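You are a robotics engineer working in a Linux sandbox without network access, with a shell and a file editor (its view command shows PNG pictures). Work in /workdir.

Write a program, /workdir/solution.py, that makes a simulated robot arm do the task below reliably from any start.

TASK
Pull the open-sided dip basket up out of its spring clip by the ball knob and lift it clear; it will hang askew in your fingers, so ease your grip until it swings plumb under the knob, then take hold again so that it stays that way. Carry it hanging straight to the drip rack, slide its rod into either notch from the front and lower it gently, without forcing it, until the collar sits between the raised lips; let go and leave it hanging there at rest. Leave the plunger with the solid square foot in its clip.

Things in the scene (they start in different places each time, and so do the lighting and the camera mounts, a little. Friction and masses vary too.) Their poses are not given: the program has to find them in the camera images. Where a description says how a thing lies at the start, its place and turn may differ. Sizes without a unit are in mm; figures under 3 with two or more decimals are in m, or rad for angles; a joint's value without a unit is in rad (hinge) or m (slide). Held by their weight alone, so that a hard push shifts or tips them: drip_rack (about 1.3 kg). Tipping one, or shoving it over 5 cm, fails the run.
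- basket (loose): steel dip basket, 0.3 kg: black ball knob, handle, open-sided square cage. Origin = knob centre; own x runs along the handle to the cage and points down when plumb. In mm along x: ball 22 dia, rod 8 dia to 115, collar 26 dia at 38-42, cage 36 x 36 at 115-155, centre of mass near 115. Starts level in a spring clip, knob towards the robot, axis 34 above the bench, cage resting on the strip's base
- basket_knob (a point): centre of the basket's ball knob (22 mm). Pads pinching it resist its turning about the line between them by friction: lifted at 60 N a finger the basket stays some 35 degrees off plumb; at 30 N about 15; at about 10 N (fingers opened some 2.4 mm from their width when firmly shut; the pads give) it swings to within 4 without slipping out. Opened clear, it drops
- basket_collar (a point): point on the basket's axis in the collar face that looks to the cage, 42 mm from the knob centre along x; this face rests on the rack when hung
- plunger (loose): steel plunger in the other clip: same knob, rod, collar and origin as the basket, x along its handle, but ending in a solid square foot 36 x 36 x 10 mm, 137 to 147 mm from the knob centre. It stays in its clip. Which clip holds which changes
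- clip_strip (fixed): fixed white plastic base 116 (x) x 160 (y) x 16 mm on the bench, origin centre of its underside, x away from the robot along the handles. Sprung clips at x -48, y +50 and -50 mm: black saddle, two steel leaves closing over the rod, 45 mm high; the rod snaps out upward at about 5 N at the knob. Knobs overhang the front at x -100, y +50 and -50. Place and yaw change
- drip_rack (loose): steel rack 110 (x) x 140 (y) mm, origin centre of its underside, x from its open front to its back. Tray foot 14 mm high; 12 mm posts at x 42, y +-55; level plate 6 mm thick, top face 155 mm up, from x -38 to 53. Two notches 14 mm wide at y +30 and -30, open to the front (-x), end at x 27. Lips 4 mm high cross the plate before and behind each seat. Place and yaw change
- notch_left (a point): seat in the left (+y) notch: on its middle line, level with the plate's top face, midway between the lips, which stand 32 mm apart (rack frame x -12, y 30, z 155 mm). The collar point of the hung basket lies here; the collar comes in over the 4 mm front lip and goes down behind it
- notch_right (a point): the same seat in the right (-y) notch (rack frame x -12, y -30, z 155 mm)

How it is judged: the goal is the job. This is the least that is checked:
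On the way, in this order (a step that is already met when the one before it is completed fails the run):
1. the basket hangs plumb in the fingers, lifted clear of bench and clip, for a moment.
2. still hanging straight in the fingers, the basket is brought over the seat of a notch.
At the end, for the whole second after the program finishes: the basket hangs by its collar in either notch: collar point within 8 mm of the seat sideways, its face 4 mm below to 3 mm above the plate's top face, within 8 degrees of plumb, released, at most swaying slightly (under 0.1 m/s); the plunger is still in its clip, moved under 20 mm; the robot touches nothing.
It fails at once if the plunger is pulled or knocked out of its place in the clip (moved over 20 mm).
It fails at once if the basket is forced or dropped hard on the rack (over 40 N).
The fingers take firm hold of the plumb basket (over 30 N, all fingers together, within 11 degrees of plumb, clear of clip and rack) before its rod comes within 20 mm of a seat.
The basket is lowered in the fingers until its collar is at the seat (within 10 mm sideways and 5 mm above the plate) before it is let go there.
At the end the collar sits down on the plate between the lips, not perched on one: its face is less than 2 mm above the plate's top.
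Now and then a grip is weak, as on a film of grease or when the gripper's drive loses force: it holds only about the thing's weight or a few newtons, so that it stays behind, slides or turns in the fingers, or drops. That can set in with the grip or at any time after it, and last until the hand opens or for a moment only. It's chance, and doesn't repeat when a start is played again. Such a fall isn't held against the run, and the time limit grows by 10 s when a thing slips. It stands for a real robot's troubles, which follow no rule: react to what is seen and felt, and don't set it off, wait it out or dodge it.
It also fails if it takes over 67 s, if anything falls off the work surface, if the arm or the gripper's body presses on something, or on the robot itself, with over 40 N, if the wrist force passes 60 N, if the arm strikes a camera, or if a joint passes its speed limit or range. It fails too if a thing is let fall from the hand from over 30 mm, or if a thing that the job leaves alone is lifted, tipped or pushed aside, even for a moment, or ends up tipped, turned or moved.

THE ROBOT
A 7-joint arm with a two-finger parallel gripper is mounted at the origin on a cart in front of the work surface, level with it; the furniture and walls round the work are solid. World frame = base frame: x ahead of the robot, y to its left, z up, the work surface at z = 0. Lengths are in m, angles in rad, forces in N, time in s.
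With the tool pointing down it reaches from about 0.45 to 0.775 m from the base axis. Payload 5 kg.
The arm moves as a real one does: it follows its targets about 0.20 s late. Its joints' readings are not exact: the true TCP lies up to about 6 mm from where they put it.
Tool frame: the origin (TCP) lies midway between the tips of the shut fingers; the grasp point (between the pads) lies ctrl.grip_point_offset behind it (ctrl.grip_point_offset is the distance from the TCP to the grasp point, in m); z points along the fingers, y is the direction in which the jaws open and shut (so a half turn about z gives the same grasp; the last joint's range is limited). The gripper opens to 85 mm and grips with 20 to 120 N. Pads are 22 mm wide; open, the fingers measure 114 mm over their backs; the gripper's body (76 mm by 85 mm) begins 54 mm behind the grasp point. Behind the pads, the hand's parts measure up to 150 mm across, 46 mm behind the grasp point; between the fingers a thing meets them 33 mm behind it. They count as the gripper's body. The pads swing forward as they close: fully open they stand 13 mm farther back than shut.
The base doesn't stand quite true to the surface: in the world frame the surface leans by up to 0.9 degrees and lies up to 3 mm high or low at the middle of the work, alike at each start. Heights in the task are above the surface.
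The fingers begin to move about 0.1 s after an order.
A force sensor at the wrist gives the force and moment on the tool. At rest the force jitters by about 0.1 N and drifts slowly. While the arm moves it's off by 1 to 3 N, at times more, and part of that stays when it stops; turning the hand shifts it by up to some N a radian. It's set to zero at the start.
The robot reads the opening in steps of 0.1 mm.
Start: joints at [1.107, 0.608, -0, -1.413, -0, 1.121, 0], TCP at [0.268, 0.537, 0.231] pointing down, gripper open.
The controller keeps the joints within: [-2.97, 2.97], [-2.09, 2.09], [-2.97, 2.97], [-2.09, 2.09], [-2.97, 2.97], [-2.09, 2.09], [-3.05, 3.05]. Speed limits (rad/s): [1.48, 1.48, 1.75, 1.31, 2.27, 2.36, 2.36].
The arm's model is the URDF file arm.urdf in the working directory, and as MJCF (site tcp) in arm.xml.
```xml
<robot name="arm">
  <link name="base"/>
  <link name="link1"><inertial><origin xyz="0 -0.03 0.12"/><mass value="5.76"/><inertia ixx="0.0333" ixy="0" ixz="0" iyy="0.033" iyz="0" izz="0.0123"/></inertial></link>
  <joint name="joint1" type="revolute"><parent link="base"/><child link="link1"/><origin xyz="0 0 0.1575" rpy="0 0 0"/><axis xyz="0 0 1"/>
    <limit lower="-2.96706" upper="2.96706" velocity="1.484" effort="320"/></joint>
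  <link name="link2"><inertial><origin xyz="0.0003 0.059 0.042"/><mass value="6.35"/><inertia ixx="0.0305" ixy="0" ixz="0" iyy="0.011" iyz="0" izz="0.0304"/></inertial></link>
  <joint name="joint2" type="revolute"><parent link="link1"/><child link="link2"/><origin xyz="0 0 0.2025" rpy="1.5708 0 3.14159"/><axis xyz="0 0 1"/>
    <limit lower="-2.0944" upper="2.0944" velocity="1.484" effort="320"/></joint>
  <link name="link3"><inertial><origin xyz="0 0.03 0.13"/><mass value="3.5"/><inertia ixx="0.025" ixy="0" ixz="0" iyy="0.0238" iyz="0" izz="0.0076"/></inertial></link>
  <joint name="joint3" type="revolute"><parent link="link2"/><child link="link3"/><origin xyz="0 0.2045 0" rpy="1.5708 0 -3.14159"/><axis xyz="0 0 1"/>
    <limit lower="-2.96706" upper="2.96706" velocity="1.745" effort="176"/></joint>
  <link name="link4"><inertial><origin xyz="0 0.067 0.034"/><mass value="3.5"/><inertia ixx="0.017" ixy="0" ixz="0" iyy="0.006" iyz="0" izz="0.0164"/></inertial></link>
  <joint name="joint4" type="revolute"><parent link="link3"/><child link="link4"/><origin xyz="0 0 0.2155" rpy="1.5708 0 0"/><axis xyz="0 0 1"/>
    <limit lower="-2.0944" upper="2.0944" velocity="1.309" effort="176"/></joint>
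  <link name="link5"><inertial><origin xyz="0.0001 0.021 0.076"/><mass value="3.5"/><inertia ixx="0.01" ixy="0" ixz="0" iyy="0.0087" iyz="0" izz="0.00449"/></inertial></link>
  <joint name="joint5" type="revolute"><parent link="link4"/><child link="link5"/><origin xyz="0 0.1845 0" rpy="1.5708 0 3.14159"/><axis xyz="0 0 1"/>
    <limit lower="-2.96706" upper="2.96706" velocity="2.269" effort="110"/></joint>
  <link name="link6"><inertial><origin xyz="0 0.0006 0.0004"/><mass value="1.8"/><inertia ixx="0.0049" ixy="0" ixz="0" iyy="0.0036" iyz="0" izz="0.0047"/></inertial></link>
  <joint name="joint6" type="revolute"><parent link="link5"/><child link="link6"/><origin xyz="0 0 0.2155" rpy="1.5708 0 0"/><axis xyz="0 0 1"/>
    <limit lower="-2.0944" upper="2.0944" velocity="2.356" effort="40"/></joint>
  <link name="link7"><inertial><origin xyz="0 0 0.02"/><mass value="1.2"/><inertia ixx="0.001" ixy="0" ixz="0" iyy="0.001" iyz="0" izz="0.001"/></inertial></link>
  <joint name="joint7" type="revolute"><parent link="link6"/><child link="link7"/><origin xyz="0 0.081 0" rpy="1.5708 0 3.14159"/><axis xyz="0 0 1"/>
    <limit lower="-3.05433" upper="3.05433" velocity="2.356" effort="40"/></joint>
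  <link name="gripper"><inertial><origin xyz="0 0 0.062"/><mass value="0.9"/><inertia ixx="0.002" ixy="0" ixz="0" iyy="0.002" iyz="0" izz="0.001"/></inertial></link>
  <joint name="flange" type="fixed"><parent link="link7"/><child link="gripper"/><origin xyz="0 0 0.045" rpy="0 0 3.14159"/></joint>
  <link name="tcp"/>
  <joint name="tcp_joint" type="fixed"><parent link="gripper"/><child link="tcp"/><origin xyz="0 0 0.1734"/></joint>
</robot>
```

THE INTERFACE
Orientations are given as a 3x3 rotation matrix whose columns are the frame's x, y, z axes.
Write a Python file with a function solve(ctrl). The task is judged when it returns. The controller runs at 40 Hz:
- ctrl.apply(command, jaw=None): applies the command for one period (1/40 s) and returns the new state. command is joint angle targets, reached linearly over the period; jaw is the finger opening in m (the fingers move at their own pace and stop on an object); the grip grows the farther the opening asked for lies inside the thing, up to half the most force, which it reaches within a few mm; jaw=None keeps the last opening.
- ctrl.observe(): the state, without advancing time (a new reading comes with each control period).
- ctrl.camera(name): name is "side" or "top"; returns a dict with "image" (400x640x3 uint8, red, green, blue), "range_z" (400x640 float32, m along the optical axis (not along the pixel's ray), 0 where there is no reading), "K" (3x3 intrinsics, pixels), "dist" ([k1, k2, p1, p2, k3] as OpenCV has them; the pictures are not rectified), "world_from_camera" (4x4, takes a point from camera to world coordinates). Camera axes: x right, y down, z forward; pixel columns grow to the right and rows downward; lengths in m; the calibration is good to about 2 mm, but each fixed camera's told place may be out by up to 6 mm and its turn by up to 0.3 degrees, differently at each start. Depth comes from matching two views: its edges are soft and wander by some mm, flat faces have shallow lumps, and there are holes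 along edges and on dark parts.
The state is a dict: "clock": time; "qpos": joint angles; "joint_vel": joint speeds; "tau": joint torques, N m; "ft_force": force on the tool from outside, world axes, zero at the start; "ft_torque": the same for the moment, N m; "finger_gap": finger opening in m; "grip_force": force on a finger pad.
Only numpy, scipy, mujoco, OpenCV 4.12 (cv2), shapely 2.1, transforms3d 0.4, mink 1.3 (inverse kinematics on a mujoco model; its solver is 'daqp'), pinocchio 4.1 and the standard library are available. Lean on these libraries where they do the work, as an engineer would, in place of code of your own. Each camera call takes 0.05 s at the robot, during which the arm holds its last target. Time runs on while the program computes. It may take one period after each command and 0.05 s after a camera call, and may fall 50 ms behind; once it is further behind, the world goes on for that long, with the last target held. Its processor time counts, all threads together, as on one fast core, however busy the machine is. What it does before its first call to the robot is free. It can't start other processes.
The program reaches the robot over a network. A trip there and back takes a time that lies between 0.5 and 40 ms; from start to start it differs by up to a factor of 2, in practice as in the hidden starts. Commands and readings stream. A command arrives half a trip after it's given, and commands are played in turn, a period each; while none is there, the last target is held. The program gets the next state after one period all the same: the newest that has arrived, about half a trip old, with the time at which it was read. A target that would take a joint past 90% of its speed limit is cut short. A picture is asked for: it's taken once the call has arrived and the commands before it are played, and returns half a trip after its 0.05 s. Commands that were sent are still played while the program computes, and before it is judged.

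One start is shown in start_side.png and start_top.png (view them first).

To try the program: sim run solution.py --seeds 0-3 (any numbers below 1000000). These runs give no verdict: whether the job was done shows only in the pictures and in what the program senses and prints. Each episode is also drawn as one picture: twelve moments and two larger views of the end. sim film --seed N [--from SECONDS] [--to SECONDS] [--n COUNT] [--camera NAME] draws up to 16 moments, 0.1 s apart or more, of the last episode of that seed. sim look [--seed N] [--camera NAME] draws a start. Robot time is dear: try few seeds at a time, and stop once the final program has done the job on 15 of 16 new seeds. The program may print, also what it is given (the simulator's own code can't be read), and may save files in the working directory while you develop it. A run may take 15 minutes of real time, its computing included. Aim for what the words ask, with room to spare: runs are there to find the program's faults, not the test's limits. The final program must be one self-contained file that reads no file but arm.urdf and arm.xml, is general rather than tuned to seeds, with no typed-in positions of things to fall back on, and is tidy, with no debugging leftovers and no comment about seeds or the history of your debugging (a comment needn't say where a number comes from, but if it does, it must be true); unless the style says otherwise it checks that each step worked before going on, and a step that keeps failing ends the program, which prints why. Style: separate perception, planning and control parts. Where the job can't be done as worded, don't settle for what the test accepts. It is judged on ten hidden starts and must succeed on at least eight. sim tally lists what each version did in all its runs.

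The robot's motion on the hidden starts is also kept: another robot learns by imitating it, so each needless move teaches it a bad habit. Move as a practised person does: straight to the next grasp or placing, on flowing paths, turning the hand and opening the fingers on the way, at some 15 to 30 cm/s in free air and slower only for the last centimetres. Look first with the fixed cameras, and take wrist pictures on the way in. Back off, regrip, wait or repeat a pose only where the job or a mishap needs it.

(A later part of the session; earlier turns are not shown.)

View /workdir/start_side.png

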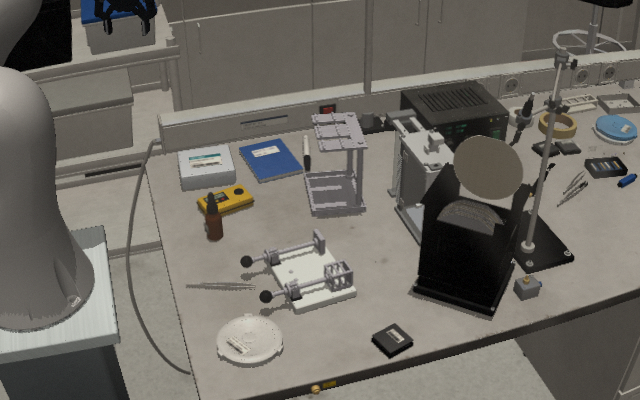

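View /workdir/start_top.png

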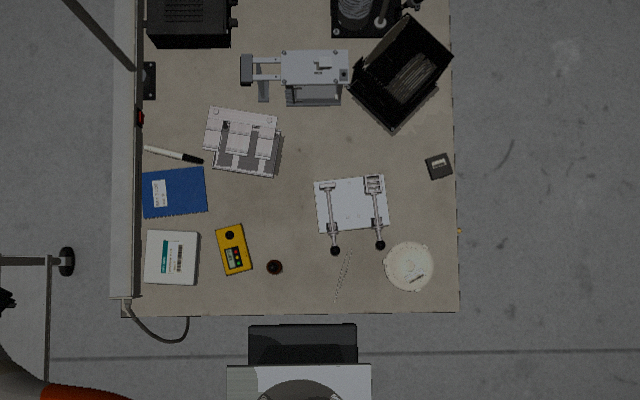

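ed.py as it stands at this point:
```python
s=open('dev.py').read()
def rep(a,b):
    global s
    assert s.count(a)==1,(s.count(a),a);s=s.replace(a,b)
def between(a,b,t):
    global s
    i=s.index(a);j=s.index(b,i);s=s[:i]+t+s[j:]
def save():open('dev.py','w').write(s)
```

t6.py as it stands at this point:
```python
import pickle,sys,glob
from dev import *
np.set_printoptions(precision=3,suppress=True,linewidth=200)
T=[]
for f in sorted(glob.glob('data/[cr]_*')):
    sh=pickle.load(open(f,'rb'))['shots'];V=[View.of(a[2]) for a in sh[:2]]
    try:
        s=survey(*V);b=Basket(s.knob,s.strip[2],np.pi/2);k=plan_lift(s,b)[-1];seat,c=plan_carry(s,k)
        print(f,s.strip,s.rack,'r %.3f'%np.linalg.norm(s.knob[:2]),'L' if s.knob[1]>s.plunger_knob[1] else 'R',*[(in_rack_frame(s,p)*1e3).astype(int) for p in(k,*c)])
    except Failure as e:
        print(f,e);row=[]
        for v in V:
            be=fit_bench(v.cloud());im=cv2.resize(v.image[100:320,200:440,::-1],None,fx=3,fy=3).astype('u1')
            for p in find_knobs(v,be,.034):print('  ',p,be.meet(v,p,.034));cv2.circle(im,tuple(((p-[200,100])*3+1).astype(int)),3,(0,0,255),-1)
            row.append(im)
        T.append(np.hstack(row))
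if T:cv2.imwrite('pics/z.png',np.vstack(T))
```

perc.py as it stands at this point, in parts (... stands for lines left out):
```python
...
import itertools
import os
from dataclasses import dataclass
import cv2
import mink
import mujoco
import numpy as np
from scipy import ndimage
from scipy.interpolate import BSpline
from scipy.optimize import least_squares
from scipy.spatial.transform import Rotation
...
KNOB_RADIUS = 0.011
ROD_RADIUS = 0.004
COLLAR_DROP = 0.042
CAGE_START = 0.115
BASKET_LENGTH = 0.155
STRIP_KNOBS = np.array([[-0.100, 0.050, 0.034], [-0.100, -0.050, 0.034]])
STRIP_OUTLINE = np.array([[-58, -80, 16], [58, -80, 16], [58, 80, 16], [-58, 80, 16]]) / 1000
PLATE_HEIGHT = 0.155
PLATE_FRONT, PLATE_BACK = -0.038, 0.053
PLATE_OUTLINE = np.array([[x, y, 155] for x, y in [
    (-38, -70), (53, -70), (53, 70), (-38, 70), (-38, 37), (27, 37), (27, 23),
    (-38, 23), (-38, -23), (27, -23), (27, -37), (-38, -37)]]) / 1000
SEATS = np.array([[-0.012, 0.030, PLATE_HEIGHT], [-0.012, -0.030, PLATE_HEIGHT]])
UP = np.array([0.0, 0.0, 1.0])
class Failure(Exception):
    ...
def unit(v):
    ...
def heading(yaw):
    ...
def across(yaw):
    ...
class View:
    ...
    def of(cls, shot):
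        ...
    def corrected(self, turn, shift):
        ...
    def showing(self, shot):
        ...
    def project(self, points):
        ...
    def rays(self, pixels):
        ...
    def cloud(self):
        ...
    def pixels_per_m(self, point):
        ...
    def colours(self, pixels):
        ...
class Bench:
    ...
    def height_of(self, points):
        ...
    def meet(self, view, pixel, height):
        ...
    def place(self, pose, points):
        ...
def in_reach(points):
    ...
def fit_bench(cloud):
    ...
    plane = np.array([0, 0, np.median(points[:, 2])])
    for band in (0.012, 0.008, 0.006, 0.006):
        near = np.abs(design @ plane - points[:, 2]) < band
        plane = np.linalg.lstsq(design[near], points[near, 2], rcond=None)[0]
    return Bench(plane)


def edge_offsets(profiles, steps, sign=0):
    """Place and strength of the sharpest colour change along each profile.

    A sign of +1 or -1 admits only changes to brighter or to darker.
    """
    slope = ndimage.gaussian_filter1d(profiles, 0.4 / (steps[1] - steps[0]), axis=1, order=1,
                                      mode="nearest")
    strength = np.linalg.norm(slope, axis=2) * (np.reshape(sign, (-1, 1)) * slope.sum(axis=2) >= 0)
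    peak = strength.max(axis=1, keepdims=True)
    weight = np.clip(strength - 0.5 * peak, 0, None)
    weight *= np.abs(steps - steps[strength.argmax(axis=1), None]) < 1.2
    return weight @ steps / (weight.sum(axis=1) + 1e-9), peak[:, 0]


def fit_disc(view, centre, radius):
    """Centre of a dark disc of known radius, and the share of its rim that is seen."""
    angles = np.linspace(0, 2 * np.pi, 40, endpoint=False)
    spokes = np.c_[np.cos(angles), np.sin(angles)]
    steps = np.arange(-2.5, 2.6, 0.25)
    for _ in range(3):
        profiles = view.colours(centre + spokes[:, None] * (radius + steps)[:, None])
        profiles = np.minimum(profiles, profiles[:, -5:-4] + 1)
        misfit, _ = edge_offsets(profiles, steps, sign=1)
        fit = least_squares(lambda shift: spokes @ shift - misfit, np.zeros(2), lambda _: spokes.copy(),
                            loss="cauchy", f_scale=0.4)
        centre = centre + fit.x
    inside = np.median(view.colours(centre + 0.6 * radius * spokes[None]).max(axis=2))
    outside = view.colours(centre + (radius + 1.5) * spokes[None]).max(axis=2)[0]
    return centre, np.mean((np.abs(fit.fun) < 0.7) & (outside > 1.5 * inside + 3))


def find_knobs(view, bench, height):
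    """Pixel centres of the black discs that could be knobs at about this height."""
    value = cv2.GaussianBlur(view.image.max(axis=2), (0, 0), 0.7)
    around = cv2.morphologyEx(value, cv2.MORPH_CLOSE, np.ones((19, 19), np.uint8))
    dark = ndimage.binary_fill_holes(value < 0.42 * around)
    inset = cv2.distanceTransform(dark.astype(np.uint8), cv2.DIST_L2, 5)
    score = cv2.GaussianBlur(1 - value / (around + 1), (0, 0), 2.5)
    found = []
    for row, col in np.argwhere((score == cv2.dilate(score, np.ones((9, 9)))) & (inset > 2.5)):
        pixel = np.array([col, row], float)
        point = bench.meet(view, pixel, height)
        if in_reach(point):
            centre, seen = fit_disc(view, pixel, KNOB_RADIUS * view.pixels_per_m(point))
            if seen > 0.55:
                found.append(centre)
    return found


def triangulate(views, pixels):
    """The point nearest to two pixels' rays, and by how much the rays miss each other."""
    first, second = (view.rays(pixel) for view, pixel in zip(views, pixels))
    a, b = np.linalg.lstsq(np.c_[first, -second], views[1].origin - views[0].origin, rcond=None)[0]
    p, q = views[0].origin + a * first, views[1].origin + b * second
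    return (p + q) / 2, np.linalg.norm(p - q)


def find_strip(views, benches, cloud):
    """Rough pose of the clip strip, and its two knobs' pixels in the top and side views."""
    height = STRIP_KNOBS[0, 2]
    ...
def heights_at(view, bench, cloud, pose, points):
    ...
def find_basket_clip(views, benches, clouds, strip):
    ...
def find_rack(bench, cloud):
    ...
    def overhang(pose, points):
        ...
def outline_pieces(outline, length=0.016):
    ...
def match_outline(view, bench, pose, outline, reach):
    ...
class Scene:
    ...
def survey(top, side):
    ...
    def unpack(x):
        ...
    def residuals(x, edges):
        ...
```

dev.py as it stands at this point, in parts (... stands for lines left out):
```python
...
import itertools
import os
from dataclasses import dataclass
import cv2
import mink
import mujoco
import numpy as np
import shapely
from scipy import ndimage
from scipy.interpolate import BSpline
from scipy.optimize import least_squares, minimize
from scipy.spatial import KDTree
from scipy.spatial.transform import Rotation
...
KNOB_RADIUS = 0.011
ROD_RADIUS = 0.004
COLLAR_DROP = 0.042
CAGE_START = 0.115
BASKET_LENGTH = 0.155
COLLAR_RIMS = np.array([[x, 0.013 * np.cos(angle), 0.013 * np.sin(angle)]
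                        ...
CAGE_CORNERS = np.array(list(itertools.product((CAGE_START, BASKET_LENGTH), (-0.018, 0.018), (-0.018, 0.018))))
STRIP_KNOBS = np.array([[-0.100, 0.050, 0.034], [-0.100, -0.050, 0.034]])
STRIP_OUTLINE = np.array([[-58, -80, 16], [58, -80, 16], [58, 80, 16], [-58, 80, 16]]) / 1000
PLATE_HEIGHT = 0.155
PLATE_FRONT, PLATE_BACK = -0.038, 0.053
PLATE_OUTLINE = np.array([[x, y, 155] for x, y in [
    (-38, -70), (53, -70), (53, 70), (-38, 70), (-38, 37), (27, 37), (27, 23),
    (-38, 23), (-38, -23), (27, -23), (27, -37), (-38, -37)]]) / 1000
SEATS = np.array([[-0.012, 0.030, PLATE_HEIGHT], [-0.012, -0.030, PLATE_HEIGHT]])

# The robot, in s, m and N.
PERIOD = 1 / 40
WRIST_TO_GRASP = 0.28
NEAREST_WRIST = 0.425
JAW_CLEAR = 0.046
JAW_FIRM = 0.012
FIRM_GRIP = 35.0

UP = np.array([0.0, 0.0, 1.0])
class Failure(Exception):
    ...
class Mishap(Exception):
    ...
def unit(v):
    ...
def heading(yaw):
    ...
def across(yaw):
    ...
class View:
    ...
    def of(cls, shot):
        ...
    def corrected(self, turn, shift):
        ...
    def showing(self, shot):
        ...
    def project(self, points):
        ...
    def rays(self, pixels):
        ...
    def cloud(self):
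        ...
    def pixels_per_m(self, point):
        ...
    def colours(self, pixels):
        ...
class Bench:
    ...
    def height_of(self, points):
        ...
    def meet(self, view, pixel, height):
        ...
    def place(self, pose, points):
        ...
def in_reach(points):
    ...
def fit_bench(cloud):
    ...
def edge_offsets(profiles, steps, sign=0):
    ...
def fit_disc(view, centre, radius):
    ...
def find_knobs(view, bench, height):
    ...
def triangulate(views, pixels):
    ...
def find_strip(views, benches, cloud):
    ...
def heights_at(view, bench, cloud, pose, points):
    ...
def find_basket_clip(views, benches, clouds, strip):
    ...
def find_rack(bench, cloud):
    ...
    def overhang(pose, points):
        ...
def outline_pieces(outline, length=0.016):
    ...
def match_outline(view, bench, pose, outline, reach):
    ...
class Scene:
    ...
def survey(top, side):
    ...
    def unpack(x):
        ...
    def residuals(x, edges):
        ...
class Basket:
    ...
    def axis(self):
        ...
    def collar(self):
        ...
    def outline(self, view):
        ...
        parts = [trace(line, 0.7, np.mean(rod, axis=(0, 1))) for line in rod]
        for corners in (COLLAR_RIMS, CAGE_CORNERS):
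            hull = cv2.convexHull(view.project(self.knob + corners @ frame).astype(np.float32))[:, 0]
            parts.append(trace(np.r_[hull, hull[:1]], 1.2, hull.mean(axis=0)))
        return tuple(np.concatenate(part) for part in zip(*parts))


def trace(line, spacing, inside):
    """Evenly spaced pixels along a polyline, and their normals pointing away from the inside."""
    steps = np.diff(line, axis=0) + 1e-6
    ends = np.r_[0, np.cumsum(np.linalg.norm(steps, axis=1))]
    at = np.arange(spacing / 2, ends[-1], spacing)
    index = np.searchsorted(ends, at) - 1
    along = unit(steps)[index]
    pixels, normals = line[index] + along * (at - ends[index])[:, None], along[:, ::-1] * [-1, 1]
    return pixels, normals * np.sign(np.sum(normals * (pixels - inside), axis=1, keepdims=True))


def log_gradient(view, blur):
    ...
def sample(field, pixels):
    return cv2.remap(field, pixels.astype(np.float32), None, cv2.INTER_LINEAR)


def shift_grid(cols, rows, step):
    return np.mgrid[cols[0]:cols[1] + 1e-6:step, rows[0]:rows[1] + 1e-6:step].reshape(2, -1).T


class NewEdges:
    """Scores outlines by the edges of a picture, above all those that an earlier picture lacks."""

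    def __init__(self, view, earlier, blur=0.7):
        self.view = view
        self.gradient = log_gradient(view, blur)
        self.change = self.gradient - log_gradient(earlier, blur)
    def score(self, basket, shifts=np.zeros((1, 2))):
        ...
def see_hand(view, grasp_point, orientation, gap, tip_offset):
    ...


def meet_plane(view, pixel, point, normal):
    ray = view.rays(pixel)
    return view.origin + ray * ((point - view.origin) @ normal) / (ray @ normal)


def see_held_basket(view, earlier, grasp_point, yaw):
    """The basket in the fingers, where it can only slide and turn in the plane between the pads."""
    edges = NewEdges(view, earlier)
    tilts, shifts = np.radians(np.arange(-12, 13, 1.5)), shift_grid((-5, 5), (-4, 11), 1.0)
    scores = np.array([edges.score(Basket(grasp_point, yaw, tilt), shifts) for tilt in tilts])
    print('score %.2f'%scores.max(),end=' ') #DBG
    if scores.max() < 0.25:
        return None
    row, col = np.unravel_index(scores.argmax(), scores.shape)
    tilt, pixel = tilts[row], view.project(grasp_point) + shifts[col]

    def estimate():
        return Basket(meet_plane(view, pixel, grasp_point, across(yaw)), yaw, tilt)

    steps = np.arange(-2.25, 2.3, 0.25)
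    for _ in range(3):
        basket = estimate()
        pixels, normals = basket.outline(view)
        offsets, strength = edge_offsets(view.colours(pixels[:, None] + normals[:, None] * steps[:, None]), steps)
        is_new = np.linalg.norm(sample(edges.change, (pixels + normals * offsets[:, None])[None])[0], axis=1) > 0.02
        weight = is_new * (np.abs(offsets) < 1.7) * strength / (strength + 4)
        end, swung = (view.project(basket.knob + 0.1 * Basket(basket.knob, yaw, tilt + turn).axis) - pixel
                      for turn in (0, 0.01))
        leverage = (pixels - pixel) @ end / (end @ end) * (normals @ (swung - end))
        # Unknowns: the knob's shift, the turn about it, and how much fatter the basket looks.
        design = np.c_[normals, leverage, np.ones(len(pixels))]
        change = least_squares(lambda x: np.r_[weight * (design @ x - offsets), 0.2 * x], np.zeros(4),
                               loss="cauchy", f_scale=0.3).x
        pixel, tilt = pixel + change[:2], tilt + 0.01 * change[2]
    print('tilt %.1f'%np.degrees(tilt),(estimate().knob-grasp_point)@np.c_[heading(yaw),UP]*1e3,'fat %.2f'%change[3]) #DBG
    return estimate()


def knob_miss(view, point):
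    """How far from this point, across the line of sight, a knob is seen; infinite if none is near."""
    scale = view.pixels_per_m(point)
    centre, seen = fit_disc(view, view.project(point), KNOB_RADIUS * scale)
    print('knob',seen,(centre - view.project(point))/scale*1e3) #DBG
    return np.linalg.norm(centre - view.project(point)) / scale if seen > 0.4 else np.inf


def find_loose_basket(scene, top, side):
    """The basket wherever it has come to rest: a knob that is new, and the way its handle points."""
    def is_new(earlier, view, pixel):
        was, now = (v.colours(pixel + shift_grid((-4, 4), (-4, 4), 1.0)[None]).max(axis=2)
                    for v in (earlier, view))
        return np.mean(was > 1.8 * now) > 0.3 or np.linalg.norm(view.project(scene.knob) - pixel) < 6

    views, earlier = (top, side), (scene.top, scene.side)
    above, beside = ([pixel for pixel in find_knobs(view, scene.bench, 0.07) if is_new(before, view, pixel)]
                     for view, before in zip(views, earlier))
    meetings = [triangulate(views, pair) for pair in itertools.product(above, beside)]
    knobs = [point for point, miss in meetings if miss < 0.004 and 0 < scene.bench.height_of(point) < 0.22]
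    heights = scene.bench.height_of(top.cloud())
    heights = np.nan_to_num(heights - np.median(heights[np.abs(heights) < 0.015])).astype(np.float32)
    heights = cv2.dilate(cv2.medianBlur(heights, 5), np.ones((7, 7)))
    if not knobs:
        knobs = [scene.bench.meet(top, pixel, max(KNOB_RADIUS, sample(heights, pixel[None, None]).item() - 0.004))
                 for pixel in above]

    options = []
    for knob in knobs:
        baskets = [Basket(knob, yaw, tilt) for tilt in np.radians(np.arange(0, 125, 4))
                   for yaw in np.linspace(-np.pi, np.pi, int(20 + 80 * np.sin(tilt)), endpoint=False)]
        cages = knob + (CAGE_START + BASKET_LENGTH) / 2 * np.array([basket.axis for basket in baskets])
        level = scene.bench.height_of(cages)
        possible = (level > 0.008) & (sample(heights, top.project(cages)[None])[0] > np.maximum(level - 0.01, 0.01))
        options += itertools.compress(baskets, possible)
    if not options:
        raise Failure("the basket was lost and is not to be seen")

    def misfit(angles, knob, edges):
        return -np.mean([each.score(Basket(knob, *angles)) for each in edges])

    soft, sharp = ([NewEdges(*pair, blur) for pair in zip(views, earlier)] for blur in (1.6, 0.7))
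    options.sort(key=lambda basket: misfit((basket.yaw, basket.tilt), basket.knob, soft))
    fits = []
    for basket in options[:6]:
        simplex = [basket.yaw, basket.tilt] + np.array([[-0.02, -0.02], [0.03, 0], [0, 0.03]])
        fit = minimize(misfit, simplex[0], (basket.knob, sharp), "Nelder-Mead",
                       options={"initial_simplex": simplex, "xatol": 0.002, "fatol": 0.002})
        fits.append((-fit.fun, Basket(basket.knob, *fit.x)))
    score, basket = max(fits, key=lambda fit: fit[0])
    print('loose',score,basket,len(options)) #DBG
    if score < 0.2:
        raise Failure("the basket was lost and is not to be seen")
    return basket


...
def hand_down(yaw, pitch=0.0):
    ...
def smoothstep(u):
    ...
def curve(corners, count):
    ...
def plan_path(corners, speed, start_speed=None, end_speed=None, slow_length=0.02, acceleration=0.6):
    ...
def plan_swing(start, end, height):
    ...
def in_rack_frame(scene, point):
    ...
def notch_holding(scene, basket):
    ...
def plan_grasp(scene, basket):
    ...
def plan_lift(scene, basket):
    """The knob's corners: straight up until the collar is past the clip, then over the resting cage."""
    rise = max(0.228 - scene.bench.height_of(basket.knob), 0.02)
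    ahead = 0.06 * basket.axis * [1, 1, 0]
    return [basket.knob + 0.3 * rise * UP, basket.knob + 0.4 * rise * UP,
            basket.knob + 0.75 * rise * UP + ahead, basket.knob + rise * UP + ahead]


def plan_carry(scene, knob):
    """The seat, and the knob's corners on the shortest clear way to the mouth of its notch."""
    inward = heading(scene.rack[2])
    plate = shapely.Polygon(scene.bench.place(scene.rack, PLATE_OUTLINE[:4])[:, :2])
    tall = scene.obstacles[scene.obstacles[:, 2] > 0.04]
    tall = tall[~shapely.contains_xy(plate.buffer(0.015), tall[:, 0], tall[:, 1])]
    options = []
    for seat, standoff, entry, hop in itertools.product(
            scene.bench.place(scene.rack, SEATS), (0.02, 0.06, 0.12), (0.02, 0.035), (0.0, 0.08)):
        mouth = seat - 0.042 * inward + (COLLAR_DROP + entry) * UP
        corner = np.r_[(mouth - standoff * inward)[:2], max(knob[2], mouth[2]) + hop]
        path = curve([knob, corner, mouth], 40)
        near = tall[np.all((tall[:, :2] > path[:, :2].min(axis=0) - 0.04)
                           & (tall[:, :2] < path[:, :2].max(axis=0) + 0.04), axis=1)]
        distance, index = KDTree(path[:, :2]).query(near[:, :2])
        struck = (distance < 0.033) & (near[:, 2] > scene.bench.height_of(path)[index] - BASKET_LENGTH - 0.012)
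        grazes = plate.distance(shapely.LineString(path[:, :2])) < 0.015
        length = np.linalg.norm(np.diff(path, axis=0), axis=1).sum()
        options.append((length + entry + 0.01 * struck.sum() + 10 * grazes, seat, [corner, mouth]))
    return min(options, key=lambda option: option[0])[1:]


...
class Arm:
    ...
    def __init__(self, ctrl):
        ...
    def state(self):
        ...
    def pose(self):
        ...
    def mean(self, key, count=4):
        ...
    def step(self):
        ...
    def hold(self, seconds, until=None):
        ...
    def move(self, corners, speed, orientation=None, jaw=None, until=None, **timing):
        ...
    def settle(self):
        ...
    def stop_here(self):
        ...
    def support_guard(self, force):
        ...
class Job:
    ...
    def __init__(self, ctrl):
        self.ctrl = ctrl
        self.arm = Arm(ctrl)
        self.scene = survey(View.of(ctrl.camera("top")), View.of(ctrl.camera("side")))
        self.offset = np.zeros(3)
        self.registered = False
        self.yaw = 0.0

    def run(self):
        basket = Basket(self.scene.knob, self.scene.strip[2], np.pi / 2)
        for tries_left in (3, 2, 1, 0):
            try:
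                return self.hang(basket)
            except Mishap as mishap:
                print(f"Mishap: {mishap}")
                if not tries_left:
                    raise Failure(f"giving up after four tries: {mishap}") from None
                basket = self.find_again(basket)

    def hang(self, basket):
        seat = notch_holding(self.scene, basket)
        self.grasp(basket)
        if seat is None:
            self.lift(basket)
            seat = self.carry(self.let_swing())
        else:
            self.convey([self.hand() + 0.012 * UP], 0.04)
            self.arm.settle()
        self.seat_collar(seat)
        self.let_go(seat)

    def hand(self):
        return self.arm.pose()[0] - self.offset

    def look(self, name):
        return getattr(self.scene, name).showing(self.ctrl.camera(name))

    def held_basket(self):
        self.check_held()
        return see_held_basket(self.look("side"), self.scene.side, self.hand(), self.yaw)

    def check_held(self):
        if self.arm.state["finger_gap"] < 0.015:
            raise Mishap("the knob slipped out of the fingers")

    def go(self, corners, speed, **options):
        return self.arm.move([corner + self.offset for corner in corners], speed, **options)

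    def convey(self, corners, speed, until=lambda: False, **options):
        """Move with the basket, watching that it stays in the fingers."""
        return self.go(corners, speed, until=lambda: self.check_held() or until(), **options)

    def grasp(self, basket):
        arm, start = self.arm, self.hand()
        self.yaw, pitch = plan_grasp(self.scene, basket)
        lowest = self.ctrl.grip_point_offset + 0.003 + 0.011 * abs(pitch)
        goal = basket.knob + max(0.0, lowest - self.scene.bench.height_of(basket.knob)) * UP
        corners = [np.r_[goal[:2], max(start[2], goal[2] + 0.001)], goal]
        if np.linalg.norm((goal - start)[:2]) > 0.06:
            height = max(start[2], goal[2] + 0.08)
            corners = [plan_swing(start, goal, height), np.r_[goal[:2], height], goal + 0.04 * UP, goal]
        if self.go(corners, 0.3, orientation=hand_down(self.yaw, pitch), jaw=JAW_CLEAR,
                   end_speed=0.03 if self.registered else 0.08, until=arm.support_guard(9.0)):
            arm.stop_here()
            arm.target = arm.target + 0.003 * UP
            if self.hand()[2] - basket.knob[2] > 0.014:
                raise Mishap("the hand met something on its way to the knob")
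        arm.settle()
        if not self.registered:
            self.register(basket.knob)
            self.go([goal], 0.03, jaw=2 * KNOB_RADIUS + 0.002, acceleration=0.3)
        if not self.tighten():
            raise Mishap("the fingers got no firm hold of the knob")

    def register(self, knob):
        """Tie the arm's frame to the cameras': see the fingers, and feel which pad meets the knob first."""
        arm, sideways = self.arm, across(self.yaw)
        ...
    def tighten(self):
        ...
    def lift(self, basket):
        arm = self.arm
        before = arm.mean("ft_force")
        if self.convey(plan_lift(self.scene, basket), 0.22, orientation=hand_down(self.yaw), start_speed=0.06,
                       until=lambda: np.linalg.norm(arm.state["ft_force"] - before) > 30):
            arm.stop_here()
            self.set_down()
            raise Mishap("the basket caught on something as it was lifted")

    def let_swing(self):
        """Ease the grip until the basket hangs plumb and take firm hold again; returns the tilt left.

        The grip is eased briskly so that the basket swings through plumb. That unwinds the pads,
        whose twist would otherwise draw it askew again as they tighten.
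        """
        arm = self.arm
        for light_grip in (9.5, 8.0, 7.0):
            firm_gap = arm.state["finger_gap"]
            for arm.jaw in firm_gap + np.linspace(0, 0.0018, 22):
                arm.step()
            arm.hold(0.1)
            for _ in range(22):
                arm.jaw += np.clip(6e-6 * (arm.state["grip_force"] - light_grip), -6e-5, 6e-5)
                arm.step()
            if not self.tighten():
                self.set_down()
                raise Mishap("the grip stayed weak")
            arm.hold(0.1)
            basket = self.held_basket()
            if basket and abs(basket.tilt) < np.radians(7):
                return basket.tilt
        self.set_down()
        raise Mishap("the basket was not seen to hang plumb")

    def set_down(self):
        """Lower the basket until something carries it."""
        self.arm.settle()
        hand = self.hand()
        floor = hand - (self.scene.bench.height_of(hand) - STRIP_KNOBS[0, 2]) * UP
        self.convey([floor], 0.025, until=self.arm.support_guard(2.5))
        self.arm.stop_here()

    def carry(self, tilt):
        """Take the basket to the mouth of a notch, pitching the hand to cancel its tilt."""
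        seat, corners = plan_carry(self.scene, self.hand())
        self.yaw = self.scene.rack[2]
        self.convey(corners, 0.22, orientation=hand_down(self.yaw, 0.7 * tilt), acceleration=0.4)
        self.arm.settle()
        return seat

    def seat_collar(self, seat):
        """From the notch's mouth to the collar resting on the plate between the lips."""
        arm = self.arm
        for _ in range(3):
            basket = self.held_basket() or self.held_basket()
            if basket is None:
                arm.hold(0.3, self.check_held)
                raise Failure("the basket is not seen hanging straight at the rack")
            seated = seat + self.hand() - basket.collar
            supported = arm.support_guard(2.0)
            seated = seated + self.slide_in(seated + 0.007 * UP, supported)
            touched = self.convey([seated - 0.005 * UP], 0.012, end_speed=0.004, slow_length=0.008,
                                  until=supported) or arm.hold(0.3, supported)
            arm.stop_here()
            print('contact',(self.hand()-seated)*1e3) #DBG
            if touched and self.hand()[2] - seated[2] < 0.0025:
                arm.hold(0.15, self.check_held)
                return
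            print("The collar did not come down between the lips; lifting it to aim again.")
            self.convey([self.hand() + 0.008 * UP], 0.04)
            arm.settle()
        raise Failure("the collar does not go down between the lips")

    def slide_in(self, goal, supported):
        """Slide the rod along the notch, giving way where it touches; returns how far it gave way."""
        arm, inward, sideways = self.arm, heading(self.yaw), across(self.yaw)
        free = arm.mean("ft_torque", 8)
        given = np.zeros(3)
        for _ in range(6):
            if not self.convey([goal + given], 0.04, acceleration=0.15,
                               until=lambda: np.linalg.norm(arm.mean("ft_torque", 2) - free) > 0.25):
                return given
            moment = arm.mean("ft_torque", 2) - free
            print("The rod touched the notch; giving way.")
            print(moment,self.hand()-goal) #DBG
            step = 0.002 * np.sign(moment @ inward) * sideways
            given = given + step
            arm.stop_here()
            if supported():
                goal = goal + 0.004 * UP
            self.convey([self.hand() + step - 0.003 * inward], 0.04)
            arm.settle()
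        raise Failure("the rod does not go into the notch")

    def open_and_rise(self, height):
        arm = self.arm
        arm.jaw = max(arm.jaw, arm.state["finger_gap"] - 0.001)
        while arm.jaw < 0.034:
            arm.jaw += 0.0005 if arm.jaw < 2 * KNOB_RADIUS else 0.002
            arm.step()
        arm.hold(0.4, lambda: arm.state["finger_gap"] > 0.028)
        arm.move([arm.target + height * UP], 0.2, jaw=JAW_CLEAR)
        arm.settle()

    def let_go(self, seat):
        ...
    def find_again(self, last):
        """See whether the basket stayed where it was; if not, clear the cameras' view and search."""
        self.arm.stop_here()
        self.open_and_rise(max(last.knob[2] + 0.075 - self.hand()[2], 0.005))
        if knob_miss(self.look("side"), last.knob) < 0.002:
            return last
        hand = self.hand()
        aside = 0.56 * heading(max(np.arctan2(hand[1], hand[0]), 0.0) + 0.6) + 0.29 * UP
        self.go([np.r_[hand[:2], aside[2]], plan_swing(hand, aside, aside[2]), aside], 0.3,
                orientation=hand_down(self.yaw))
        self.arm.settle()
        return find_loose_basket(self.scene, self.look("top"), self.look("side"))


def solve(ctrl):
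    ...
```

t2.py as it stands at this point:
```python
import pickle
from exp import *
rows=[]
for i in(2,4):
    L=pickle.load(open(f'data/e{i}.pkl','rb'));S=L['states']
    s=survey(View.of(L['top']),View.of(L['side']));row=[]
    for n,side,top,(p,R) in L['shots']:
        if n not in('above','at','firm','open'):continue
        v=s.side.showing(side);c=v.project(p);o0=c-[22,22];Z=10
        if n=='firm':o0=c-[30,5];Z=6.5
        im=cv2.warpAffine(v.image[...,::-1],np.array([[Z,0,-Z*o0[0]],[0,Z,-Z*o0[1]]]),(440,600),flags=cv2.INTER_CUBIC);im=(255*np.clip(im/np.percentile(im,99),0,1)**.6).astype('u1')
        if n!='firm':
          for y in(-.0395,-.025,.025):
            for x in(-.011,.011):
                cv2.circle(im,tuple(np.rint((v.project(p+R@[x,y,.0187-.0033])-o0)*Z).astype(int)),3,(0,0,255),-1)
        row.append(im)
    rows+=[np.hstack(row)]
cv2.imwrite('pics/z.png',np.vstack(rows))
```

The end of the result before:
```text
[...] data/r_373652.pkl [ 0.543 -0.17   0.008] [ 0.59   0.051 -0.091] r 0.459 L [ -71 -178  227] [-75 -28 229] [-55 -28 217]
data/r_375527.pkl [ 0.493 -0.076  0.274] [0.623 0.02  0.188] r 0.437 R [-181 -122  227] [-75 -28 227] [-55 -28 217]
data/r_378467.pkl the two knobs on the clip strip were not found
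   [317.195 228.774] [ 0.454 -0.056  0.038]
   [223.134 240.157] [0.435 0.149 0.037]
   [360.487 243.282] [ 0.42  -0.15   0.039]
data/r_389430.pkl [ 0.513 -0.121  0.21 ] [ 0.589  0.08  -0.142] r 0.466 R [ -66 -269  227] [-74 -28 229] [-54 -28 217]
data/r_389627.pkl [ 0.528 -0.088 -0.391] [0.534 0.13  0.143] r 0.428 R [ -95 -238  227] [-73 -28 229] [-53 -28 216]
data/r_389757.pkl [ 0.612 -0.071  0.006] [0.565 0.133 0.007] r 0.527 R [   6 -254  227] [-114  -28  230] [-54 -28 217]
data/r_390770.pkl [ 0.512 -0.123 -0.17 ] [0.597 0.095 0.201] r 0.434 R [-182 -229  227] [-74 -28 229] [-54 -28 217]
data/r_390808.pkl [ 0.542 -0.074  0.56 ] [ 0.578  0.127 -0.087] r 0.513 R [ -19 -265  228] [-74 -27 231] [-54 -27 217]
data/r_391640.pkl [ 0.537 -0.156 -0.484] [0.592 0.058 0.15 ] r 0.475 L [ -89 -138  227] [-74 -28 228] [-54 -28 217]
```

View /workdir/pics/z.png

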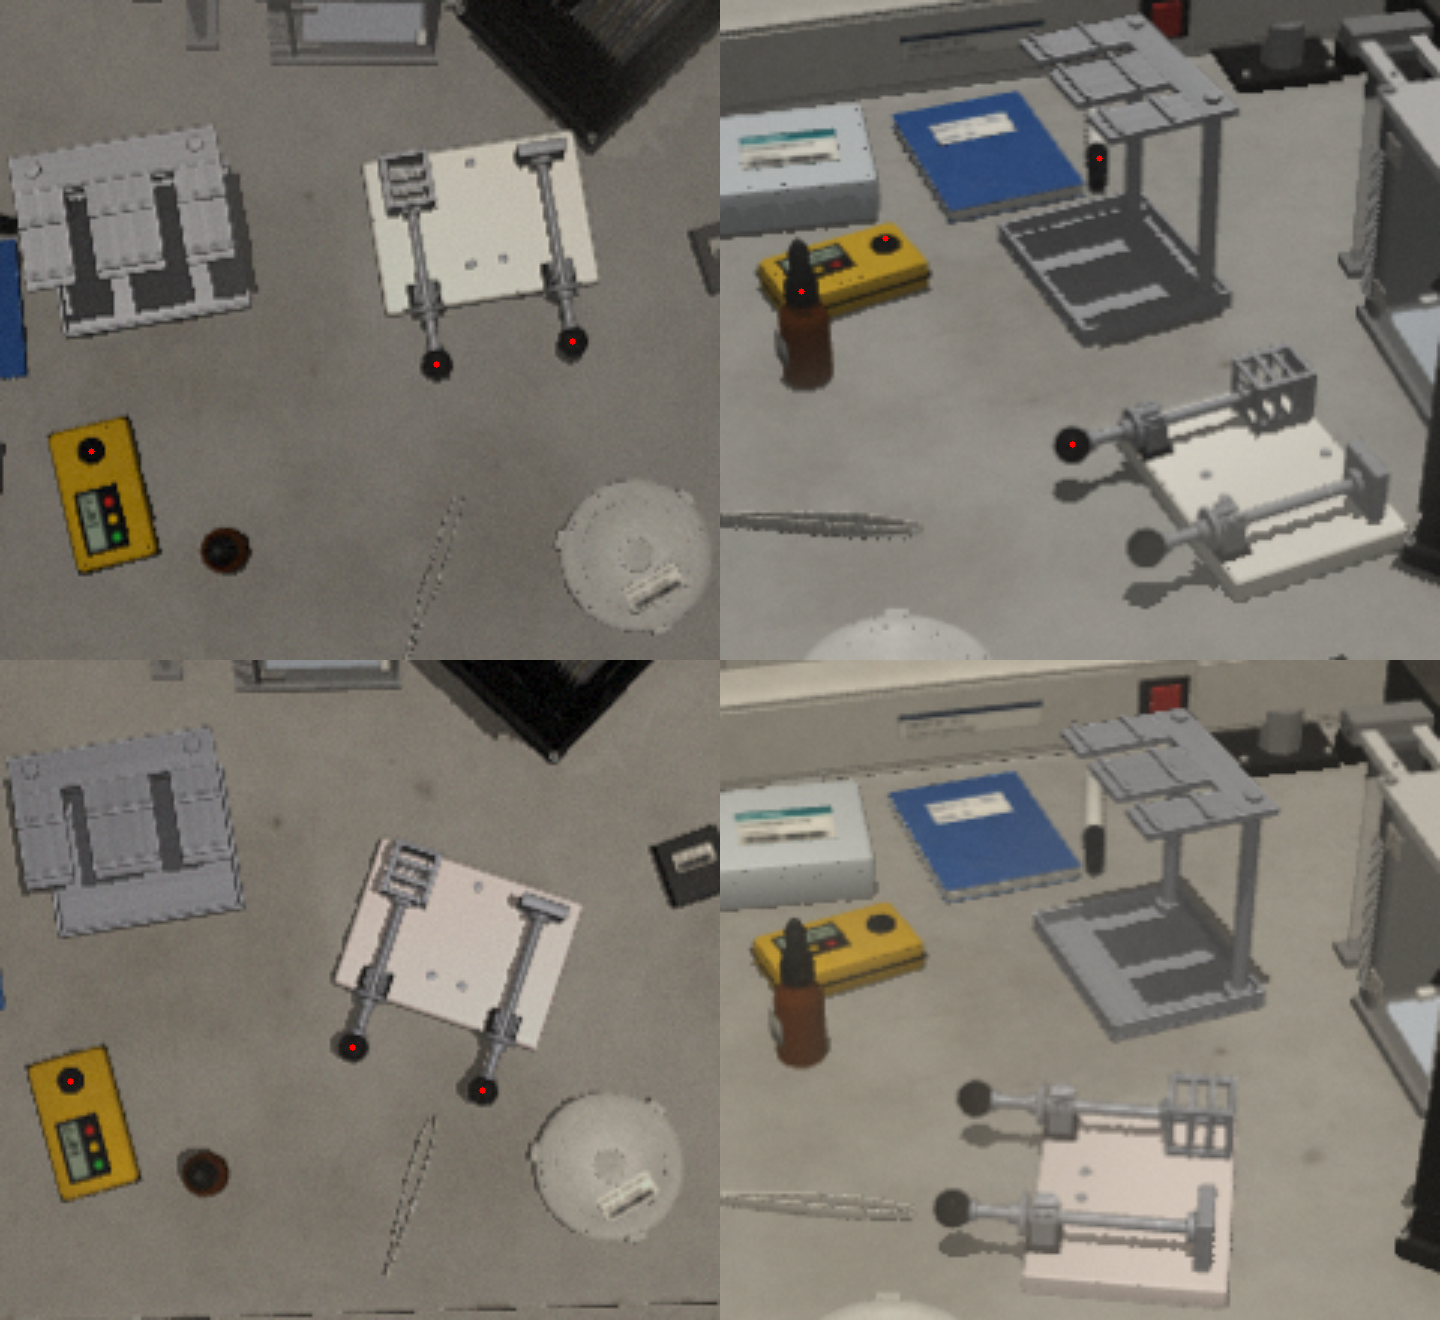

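```bash
cd /workdir; python - <<'E'
from ed import *
between('def find_knobs','def triangulate','''def find_knobs(view, bench, height):
    """Pixel centres of the dark discs that could be knobs at about this height.

    They are told by their round rims, since haze on a lens can turn black to grey.
    """
    gradient = log_gradient(view, 0.9)
    gradient /= np.linalg.norm(gradient, axis=2, keepdims=True) + 0.015
    radius = KNOB_RADIUS * view.pixels_per_m(bench.meet(view, view.K[:2, 2], height))
    rows, cols = np.mgrid[-10:11, -10:11]
    ring = np.exp(-(np.hypot(rows, cols) - radius) ** 2)
    score = sum(cv2.filter2D(gradient[..., axis], -1, ring * spoke / (radius * ring.sum()))
                for axis, spoke in enumerate((cols, rows)))
    found = []
    for row, col in np.argwhere((score == cv2.dilate(score, np.ones((9, 9)))) & (score > 0.55)):
        pixel = np.array([col, row], float)
        point = bench.meet(view, pixel, height)
        if np.hypot(*point[:2]) < 1.0:
            centre, seen = fit_disc(view, pixel, KNOB_RADIUS * view.pixels_per_m(point))
            if seen > 0.55:
                found.append(centre)
    return found


''')
rep("outside > 1.5 * inside + 3","outside > 1.1 * inside + 3")
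# group the small image helpers
i=s.index('def trace(') if 0 else None
import ed
t=ed.s;i=t.index('def trace(');j=t.index('class NewEdges');h=t[i:j];t=t[:i]+t[j:];k=t.index('def edge_offsets');ed.s=t[:k]+h+t[k:]
rep("ahead = 0.06 *","ahead = 0.03 *")
rep("0.0018, 22)","0.0018, 25)")
between("    def run(self):","    def hand(self)",'''    def run(self):
        for tries_left in (3, 2, 1, 0):
            try:
                return self.hang(self.resting)
            except Mishap as mishap:
                print(f"Mishap: {mishap}.")
                self.withdraw()
                if not tries_left:
                    raise Failure(f"after four tries, {mishap}") from None
                self.resting = self.find_again()

    def hang(self, basket):
        seat = notch_holding(self.scene, basket)
        self.grasp(basket)
        if seat is None:
            self.lift(basket)
            self.let_swing()
            seat = self.carry()
        else:
            self.convey([self.hand() + 0.014 * UP], 0.04)
            self.arm.settle()
        self.seat_collar(seat)
        self.let_go(seat)

''')
rep('''        self.yaw = 0.0
''','''        self.resting = Basket(self.scene.knob, self.scene.strip[2], np.pi / 2)
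        # The present grasp: the hand's yaw, the knob's place in the hand, the basket's tilt,
        # and the wrist's moment while the hand was still empty.
        self.yaw = 0.0
        self.knob_in_hand = np.zeros(3)
        self.tilt = 0.0
        self.empty_moment = np.zeros(3)
''')
between("    def held_basket","    def check_held",'''    def held_basket(self):
        return Basket(self.hand() + self.arm.pose()[1] @ self.knob_in_hand, self.yaw, self.tilt)

    def inspect_hold(self):
        """See how the basket hangs in the fingers. The wrist tells if it is far askew or cannot be seen."""
        self.check_held()
        felt = (self.empty_moment - self.arm.mean("ft_torque", 12)) @ across(self.yaw) / -LEVEL_MOMENT
        seen = see_hanging_basket(self.look("side"), self.scene.side, self.hand(), self.yaw)
        print('felt %.1f'%np.degrees(felt)) #DBG
        if seen is None or abs(felt) > np.radians(28):
            self.tilt = felt
        else:
            self.tilt, self.knob_in_hand = seen.tilt, (seen.knob - self.hand()) @ self.arm.pose()[1]

''')
rep('''(self.empty_moment - self.arm.mean("ft_torque", 12)) @ across(self.yaw) / -LEVEL_MOMENT''','''(self.arm.mean("ft_torque", 12) - self.empty_moment) @ across(self.yaw) / LEVEL_MOMENT''')
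rep("def see_held_basket","def see_hanging_basket")
rep('"""The basket in the fingers, where it can only slide and turn in the plane between the pads."""','"""The basket hanging in the plane between the pads, or None if it cannot be made out."""')
rep("\n# The robot, in","\n# The basket's weight times the distance from its knob to its centre of mass, in N m.\nLEVEL_MOMENT = 0.3 * 9.81 * 0.115\n\n# The robot, in")
rep('''        arm.settle()
        if not self.registered:''','''        arm.settle()
        self.empty_moment = arm.mean("ft_torque")
        self.knob_in_hand = (basket.knob - goal) @ arm.orientation
        if not self.registered:''')
rep('''            self.set_down()
            raise Mishap("the basket caught''','''            self.convey([basket.knob - arm.orientation @ self.knob_in_hand], 0.05)
            arm.settle()
            raise Mishap("the basket caught''')
rep("take firm hold again; returns the tilt left.","take firm hold again.")
rep('''            basket = self.held_basket()
            if basket and abs(basket.tilt) < np.radians(7):
                return basket.tilt''','''            self.inspect_hold()
            if abs(self.tilt) < np.radians(7):
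                return''')
rep("was not seen to hang plumb","did not come to hang plumb")
between("    def set_down","            supported = arm",'''    def set_down(self):
        """Stand the basket on the strip, behind its empty clip, so that it can be gripped afresh."""
        arm, scene = self.arm, self.scene
        basket = self.held_basket()
        spot = scene.knob + 0.11 * heading(scene.strip[2])
        standing = spot + (STRIP_OUTLINE[0, 2] + BASKET_LENGTH - STRIP_KNOBS[0, 2]) * UP
        goal = standing + self.hand() - basket.knob
        self.convey([np.r_[goal[:2], self.hand()[2]], goal + 0.02 * UP], 0.1, acceleration=0.3,
                    orientation=hand_down(self.yaw, np.clip(self.tilt, -0.3, 0.3)))
        arm.settle()
        self.convey([goal - 0.008 * UP], 0.012, until=arm.support_guard(2.0))
        arm.stop_here()
        self.resting = Basket(standing, self.yaw, 0.0)

    def carry(self):
        """Take the basket to the mouth of a notch, pitching the hand to take out what tilt is left."""
        knob = self.held_basket().knob
        seat, corners = plan_carry(self.scene, knob)
        self.yaw = self.scene.rack[2]
        self.convey(corners + (self.hand() - knob), 0.22, orientation=hand_down(self.yaw, 0.7 * self.tilt),
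                    acceleration=0.4)
        self.arm.settle()
        return seat

    def seat_collar(self, seat):
        """From the notch's mouth to the collar resting on the plate between the lips."""
        arm = self.arm
        for _ in range(3):
            self.inspect_hold()
            if abs(self.tilt) > np.radians(10):
                self.let_swing()
            seated = seat + self.hand() - self.held_basket().collar
''')
rep('''            if not self.tighten():
                self.set_down()
                raise Mishap("the grip stayed weak")
            arm.hold(0.1)
            self.inspect_hold()
''','''            firm = self.tighten()
            arm.hold(0.1)
            self.inspect_hold()
            if not firm:
                self.set_down()
                raise Mishap("the grip stayed weak")
''')
rep("seat, [corner, mouth]))","seat, np.array([corner, mouth])))")
rep('''            if not self.convey([goal + given], 0.04, acceleration=0.15,''','''            over_lip = [np.r_[self.hand()[:2], goal[2] + 0.003]] * 2 if self.hand()[2] < goal[2] else []
            if not self.convey([*over_lip, goal + given], 0.04, acceleration=0.15,''')
between("    def open_and_rise","        hand = self.hand()\n        aside",'''    def withdraw(self):
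        """Open the fingers and rise until the side camera can see where the knob last rested."""
        arm = self.arm
        arm.stop_here()
        arm.jaw = max(arm.jaw, 0.018)
        while arm.jaw < 0.034:
            arm.jaw += 0.0005 if arm.jaw < 2 * KNOB_RADIUS else 0.002
            arm.step()
        arm.hold(0.4, lambda: arm.state["finger_gap"] > 0.028)
        rise = max(self.resting.knob[2] + 0.08 - self.hand()[2], 0.0)
        if rise > 0:
            arm.move([arm.target + rise * UP], 0.2, jaw=JAW_CLEAR)
        arm.settle()

    def let_go(self, seat):
        self.resting = Basket(seat + COLLAR_DROP * UP, self.yaw, 0.0)
        self.withdraw()
        if not is_seen_at(self.look("side"), self.scene.side, self.resting, 0.004):
            raise Mishap("the basket does not hang in its seat")
        print("The basket hangs in the rack.")

    def find_again(self):
        """See whether the basket stayed where it was; if not, clear the cameras' view and search."""
        if is_seen_at(self.look("side"), self.scene.side, self.resting, 0.002):
            return self.resting
''')
between("def knob_miss","def find_loose",'''def is_seen_at(view, earlier, basket, tolerance):
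    """Whether the basket is at this place, by its knob or, against a black ground, by its outline."""
    scale, expected = view.pixels_per_m(basket.knob), view.project(basket.knob)
    centre, seen = fit_disc(view, expected, KNOB_RADIUS * scale)
    print('knob',seen,(centre - expected)/scale*1e3) #DBG
    if seen > 0.5:
        return np.linalg.norm(centre - expected) < tolerance * scale
    hanging = see_hanging_basket(view, earlier, basket.knob, basket.yaw) if basket.tilt == 0 else None
    return hanging is not None and np.linalg.norm(hanging.collar - basket.collar) < tolerance


''')
save()
E
python t6.py | cut -c1-90
cat > t7.py <<'E'
import pickle,glob
from dev import *
np.set_printoptions(precision=2,suppress=True)
for i in(2,4):
    L=pickle.load(open(f'data/e{i}.pkl','rb'))
    s=survey(View.of(L['top']),View.of(L['side']))
    for n,side,top,(p,R) in L['shots']:
        if n in('lifted','end'):print(n,end=' ');see_hanging_basket(s.side.showing(side),s.side,p,s.strip[2]);print()
for f in sorted(glob.glob('data/r_*')):
    sh=pickle.load(open(f,'rb'))['shots']
    if len(sh)<3:continue
    s=survey(*[View.of(a[2]) for a in sh[:2]]);see_hanging_basket(s.side.showing(sh[-1][2]),s.side,s.bench.place(s.rack,SEATS[1])+.042*UP,s.rack[2])
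E
python t7.py
```

```text
data/c_355879.pkl [ 0.527 -0.166 -0.146] [0.6   0.066 0.044] r 0.447 L [-142 -166  227] [-
data/c_360464.pkl [ 0.597 -0.133 -0.301] [ 0.561  0.091 -0.119] r 0.519 L [   2 -155  227]
data/c_360501.pkl [ 0.56  -0.172 -0.091] [ 0.542  0.035 -0.12 ] r 0.504 R [ -25 -255  227]
data/c_360557.pkl [ 0.59  -0.143  0.212] [ 0.631  0.106 -0.085] r 0.546 R [ -71 -319  227]
data/c_361055.pkl [ 0.534 -0.066  0.621] [ 0.647  0.085 -0.118] r 0.509 R [-112 -247  227]
data/c_362664.pkl [ 0.627 -0.094  0.088] [0.645 0.101 0.019] r 0.554 R [ -87 -248  227] [-
data/c_368435.pkl [ 0.577 -0.128  0.513] [0.553 0.107 0.017] r 0.484 L [ -64 -224  228] [-
data/c_369040.pkl [ 0.604 -0.134  0.159] [0.582 0.114 0.172] r 0.507 L [ -91 -196  227] [-
data/c_371332.pkl [ 0.578 -0.164 -0.351] [0.609 0.073 0.038] r 0.498 R [-124 -254  227] [-
data/c_372768.pkl [ 0.532 -0.134 -0.245] [0.597 0.049 0.012] r 0.452 R [-147 -213  227] [-
data/c_372828.pkl [ 0.524 -0.109 -0.246] [ 0.579  0.083 -0.046] r 0.440 L [-105 -131  227]
data/c_377800.pkl [ 0.575 -0.118  0.276] [0.643 0.112 0.105] r 0.530 R [-150 -282  227] [-
data/c_378469.pkl [ 0.517 -0.166  0.054] [0.605 0.054 0.025] r 0.432 L [-164 -169  227] [-
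data/c_383441.pkl [ 0.565 -0.122 -0.436] [ 0.632  0.115 -0.032] r 0.496 L [-104 -165  227]
data/c_384515.pkl [ 0.537 -0.188  0.423] [ 0.561  0.009 -0.193] r 0.463 L [ -71 -196  228]
data/c_388116.pkl [ 0.532 -0.111 -0.051] [0.551 0.099 0.163] r 0.438 L [-110 -139  227] [-
data/c_388415.pkl [ 0.494 -0.07   0.3  ] [ 0.633  0.081 -0.138] r 0.440 R [-158 -243  227]
data/c_389219.pkl [ 0.557 -0.099 -0.373] [0.616 0.097 0.139] r 0.459 R [-171 -195  227] [-
data/c_389914.pkl [ 0.546 -0.177 -0.23 ] [ 0.642  0.076 -0.196] r 0.472 L [-113 -214  227]
data/c_390427.pkl [ 0.507 -0.065  0.248] [0.625 0.099 0.124] r 0.445 R [-199 -205  228] [-
data/c_391808.pkl [ 0.564 -0.081  0.251] [ 0.613  0.11  -0.029] r 0.458 L [-124 -163  227]
data/c_393039.pkl [ 0.595 -0.097  0.14 ] [ 0.635  0.102 -0.073] r 0.528 R [ -82 -265  227]
data/c_393968.pkl [ 0.547 -0.134  0.189] [ 0.544  0.129 -0.082] r 0.501 R [ -29 -328  227]
data/c_395922.pkl [ 0.604 -0.101  0.33 ] [0.607 0.096 0.114] r 0.501 L [-104 -160  227] [-
data/r_363497.pkl [ 0.594 -0.161  0.239] [ 0.604  0.065 -0.125] r 0.504 L [ -64 -203  227]
data/r_364800.pkl [ 0.568 -0.088 -0.104] [0.592 0.097 0.041] r 0.474 L [ -93 -124  227] [-
data/r_365879.pkl [ 0.53  -0.07  -0.156] [ 0.637  0.101 -0.049] r 0.436 R [-172 -218  227]
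data/r_366970.pkl [ 0.558 -0.115  0.023] [0.574 0.101 0.072] r 0.461 L [ -98 -161  227] [-
data/r_370450.pkl [ 0.551 -0.166  0.124] [ 0.6    0.078 -0.014] r 0.512 R [-108 -303  227]
data/r_373652.pkl [ 0.543 -0.17   0.008] [ 0.59   0.051 -0.091] r 0.459 L [-101 -181  227]
data/r_375527.pkl [ 0.493 -0.076  0.274] [0.623 0.02  0.187] r 0.437 R [-210 -124  227] [-
data/r_378467.pkl [ 0.53  -0.135 -0.355] [0.606 0.101 0.136] r 0.456 L [-146 -145  227] [-
data/r_389430.pkl [ 0.513 -0.121  0.21 ] [ 0.589  0.08  -0.142] r 0.466 R [ -95 -279  227]
data/r_389627.pkl [ 0.528 -0.088 -0.391] [0.534 0.13  0.143] r 0.428 R [-121 -222  227] [-
data/r_389757.pkl [ 0.612 -0.071  0.006] [0.565 0.133 0.007] r 0.527 R [ -23 -254  227] [-
data/r_390770.pkl [ 0.512 -0.123 -0.17 ] [0.597 0.095 0.201] r 0.434 R [-210 -218  227] [-
data/r_390808.pkl [ 0.542 -0.074  0.56 ] [ 0.578  0.127 -0.087] r 0.513 R [ -43 -283  228]
data/r_391640.pkl [ 0.537 -0.156 -0.484] [0.592 0.058 0.15 ] r 0.475 L [-113 -120  227] [-
lifted score 0.11 
end score 0.33 tilt 5.1 [ -2.24 -10.32] fat -0.66

lifted score 0.14 
end score 0.34 tilt 9.6 [ -2.13 -11.09] fat 0.14

score 0.49 tilt 0.4 [-0.78 -0.53] fat -0.07
score 0.43 tilt 0.7 [-1.48 -0.77] fat -0.08
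score 0.48 tilt 0.6 [-1.09 -1.02] fat -0.13
score 0.39 tilt 0.3 [-0.84 -0.66] fat -0.04
score 0.51 tilt 0.2 [-0.26 -2.04] fat -0.13
score 0.46 tilt 0.6 [-1.11 -0.99] fat -0.04
score 0.41 tilt 0.9 [-3.09 -2.04] fat -0.24
score 0.41 tilt 1.4 [-2.24 -2.47] fat 0.12
score 0.30 tilt 0.7 [-1.26 -0.8 ] fat -0.12
score 0.39 tilt 0.6 [-1.03 -1.32] fat -0.14
score 0.35 tilt 0.8 [-0.92 -1.5 ] fat -0.15
score 0.32 tilt 0.8 [-1.8  -0.79] fat -0.11
score 0.38 tilt -1.0 [1.73 0.36] fat 0.23
```

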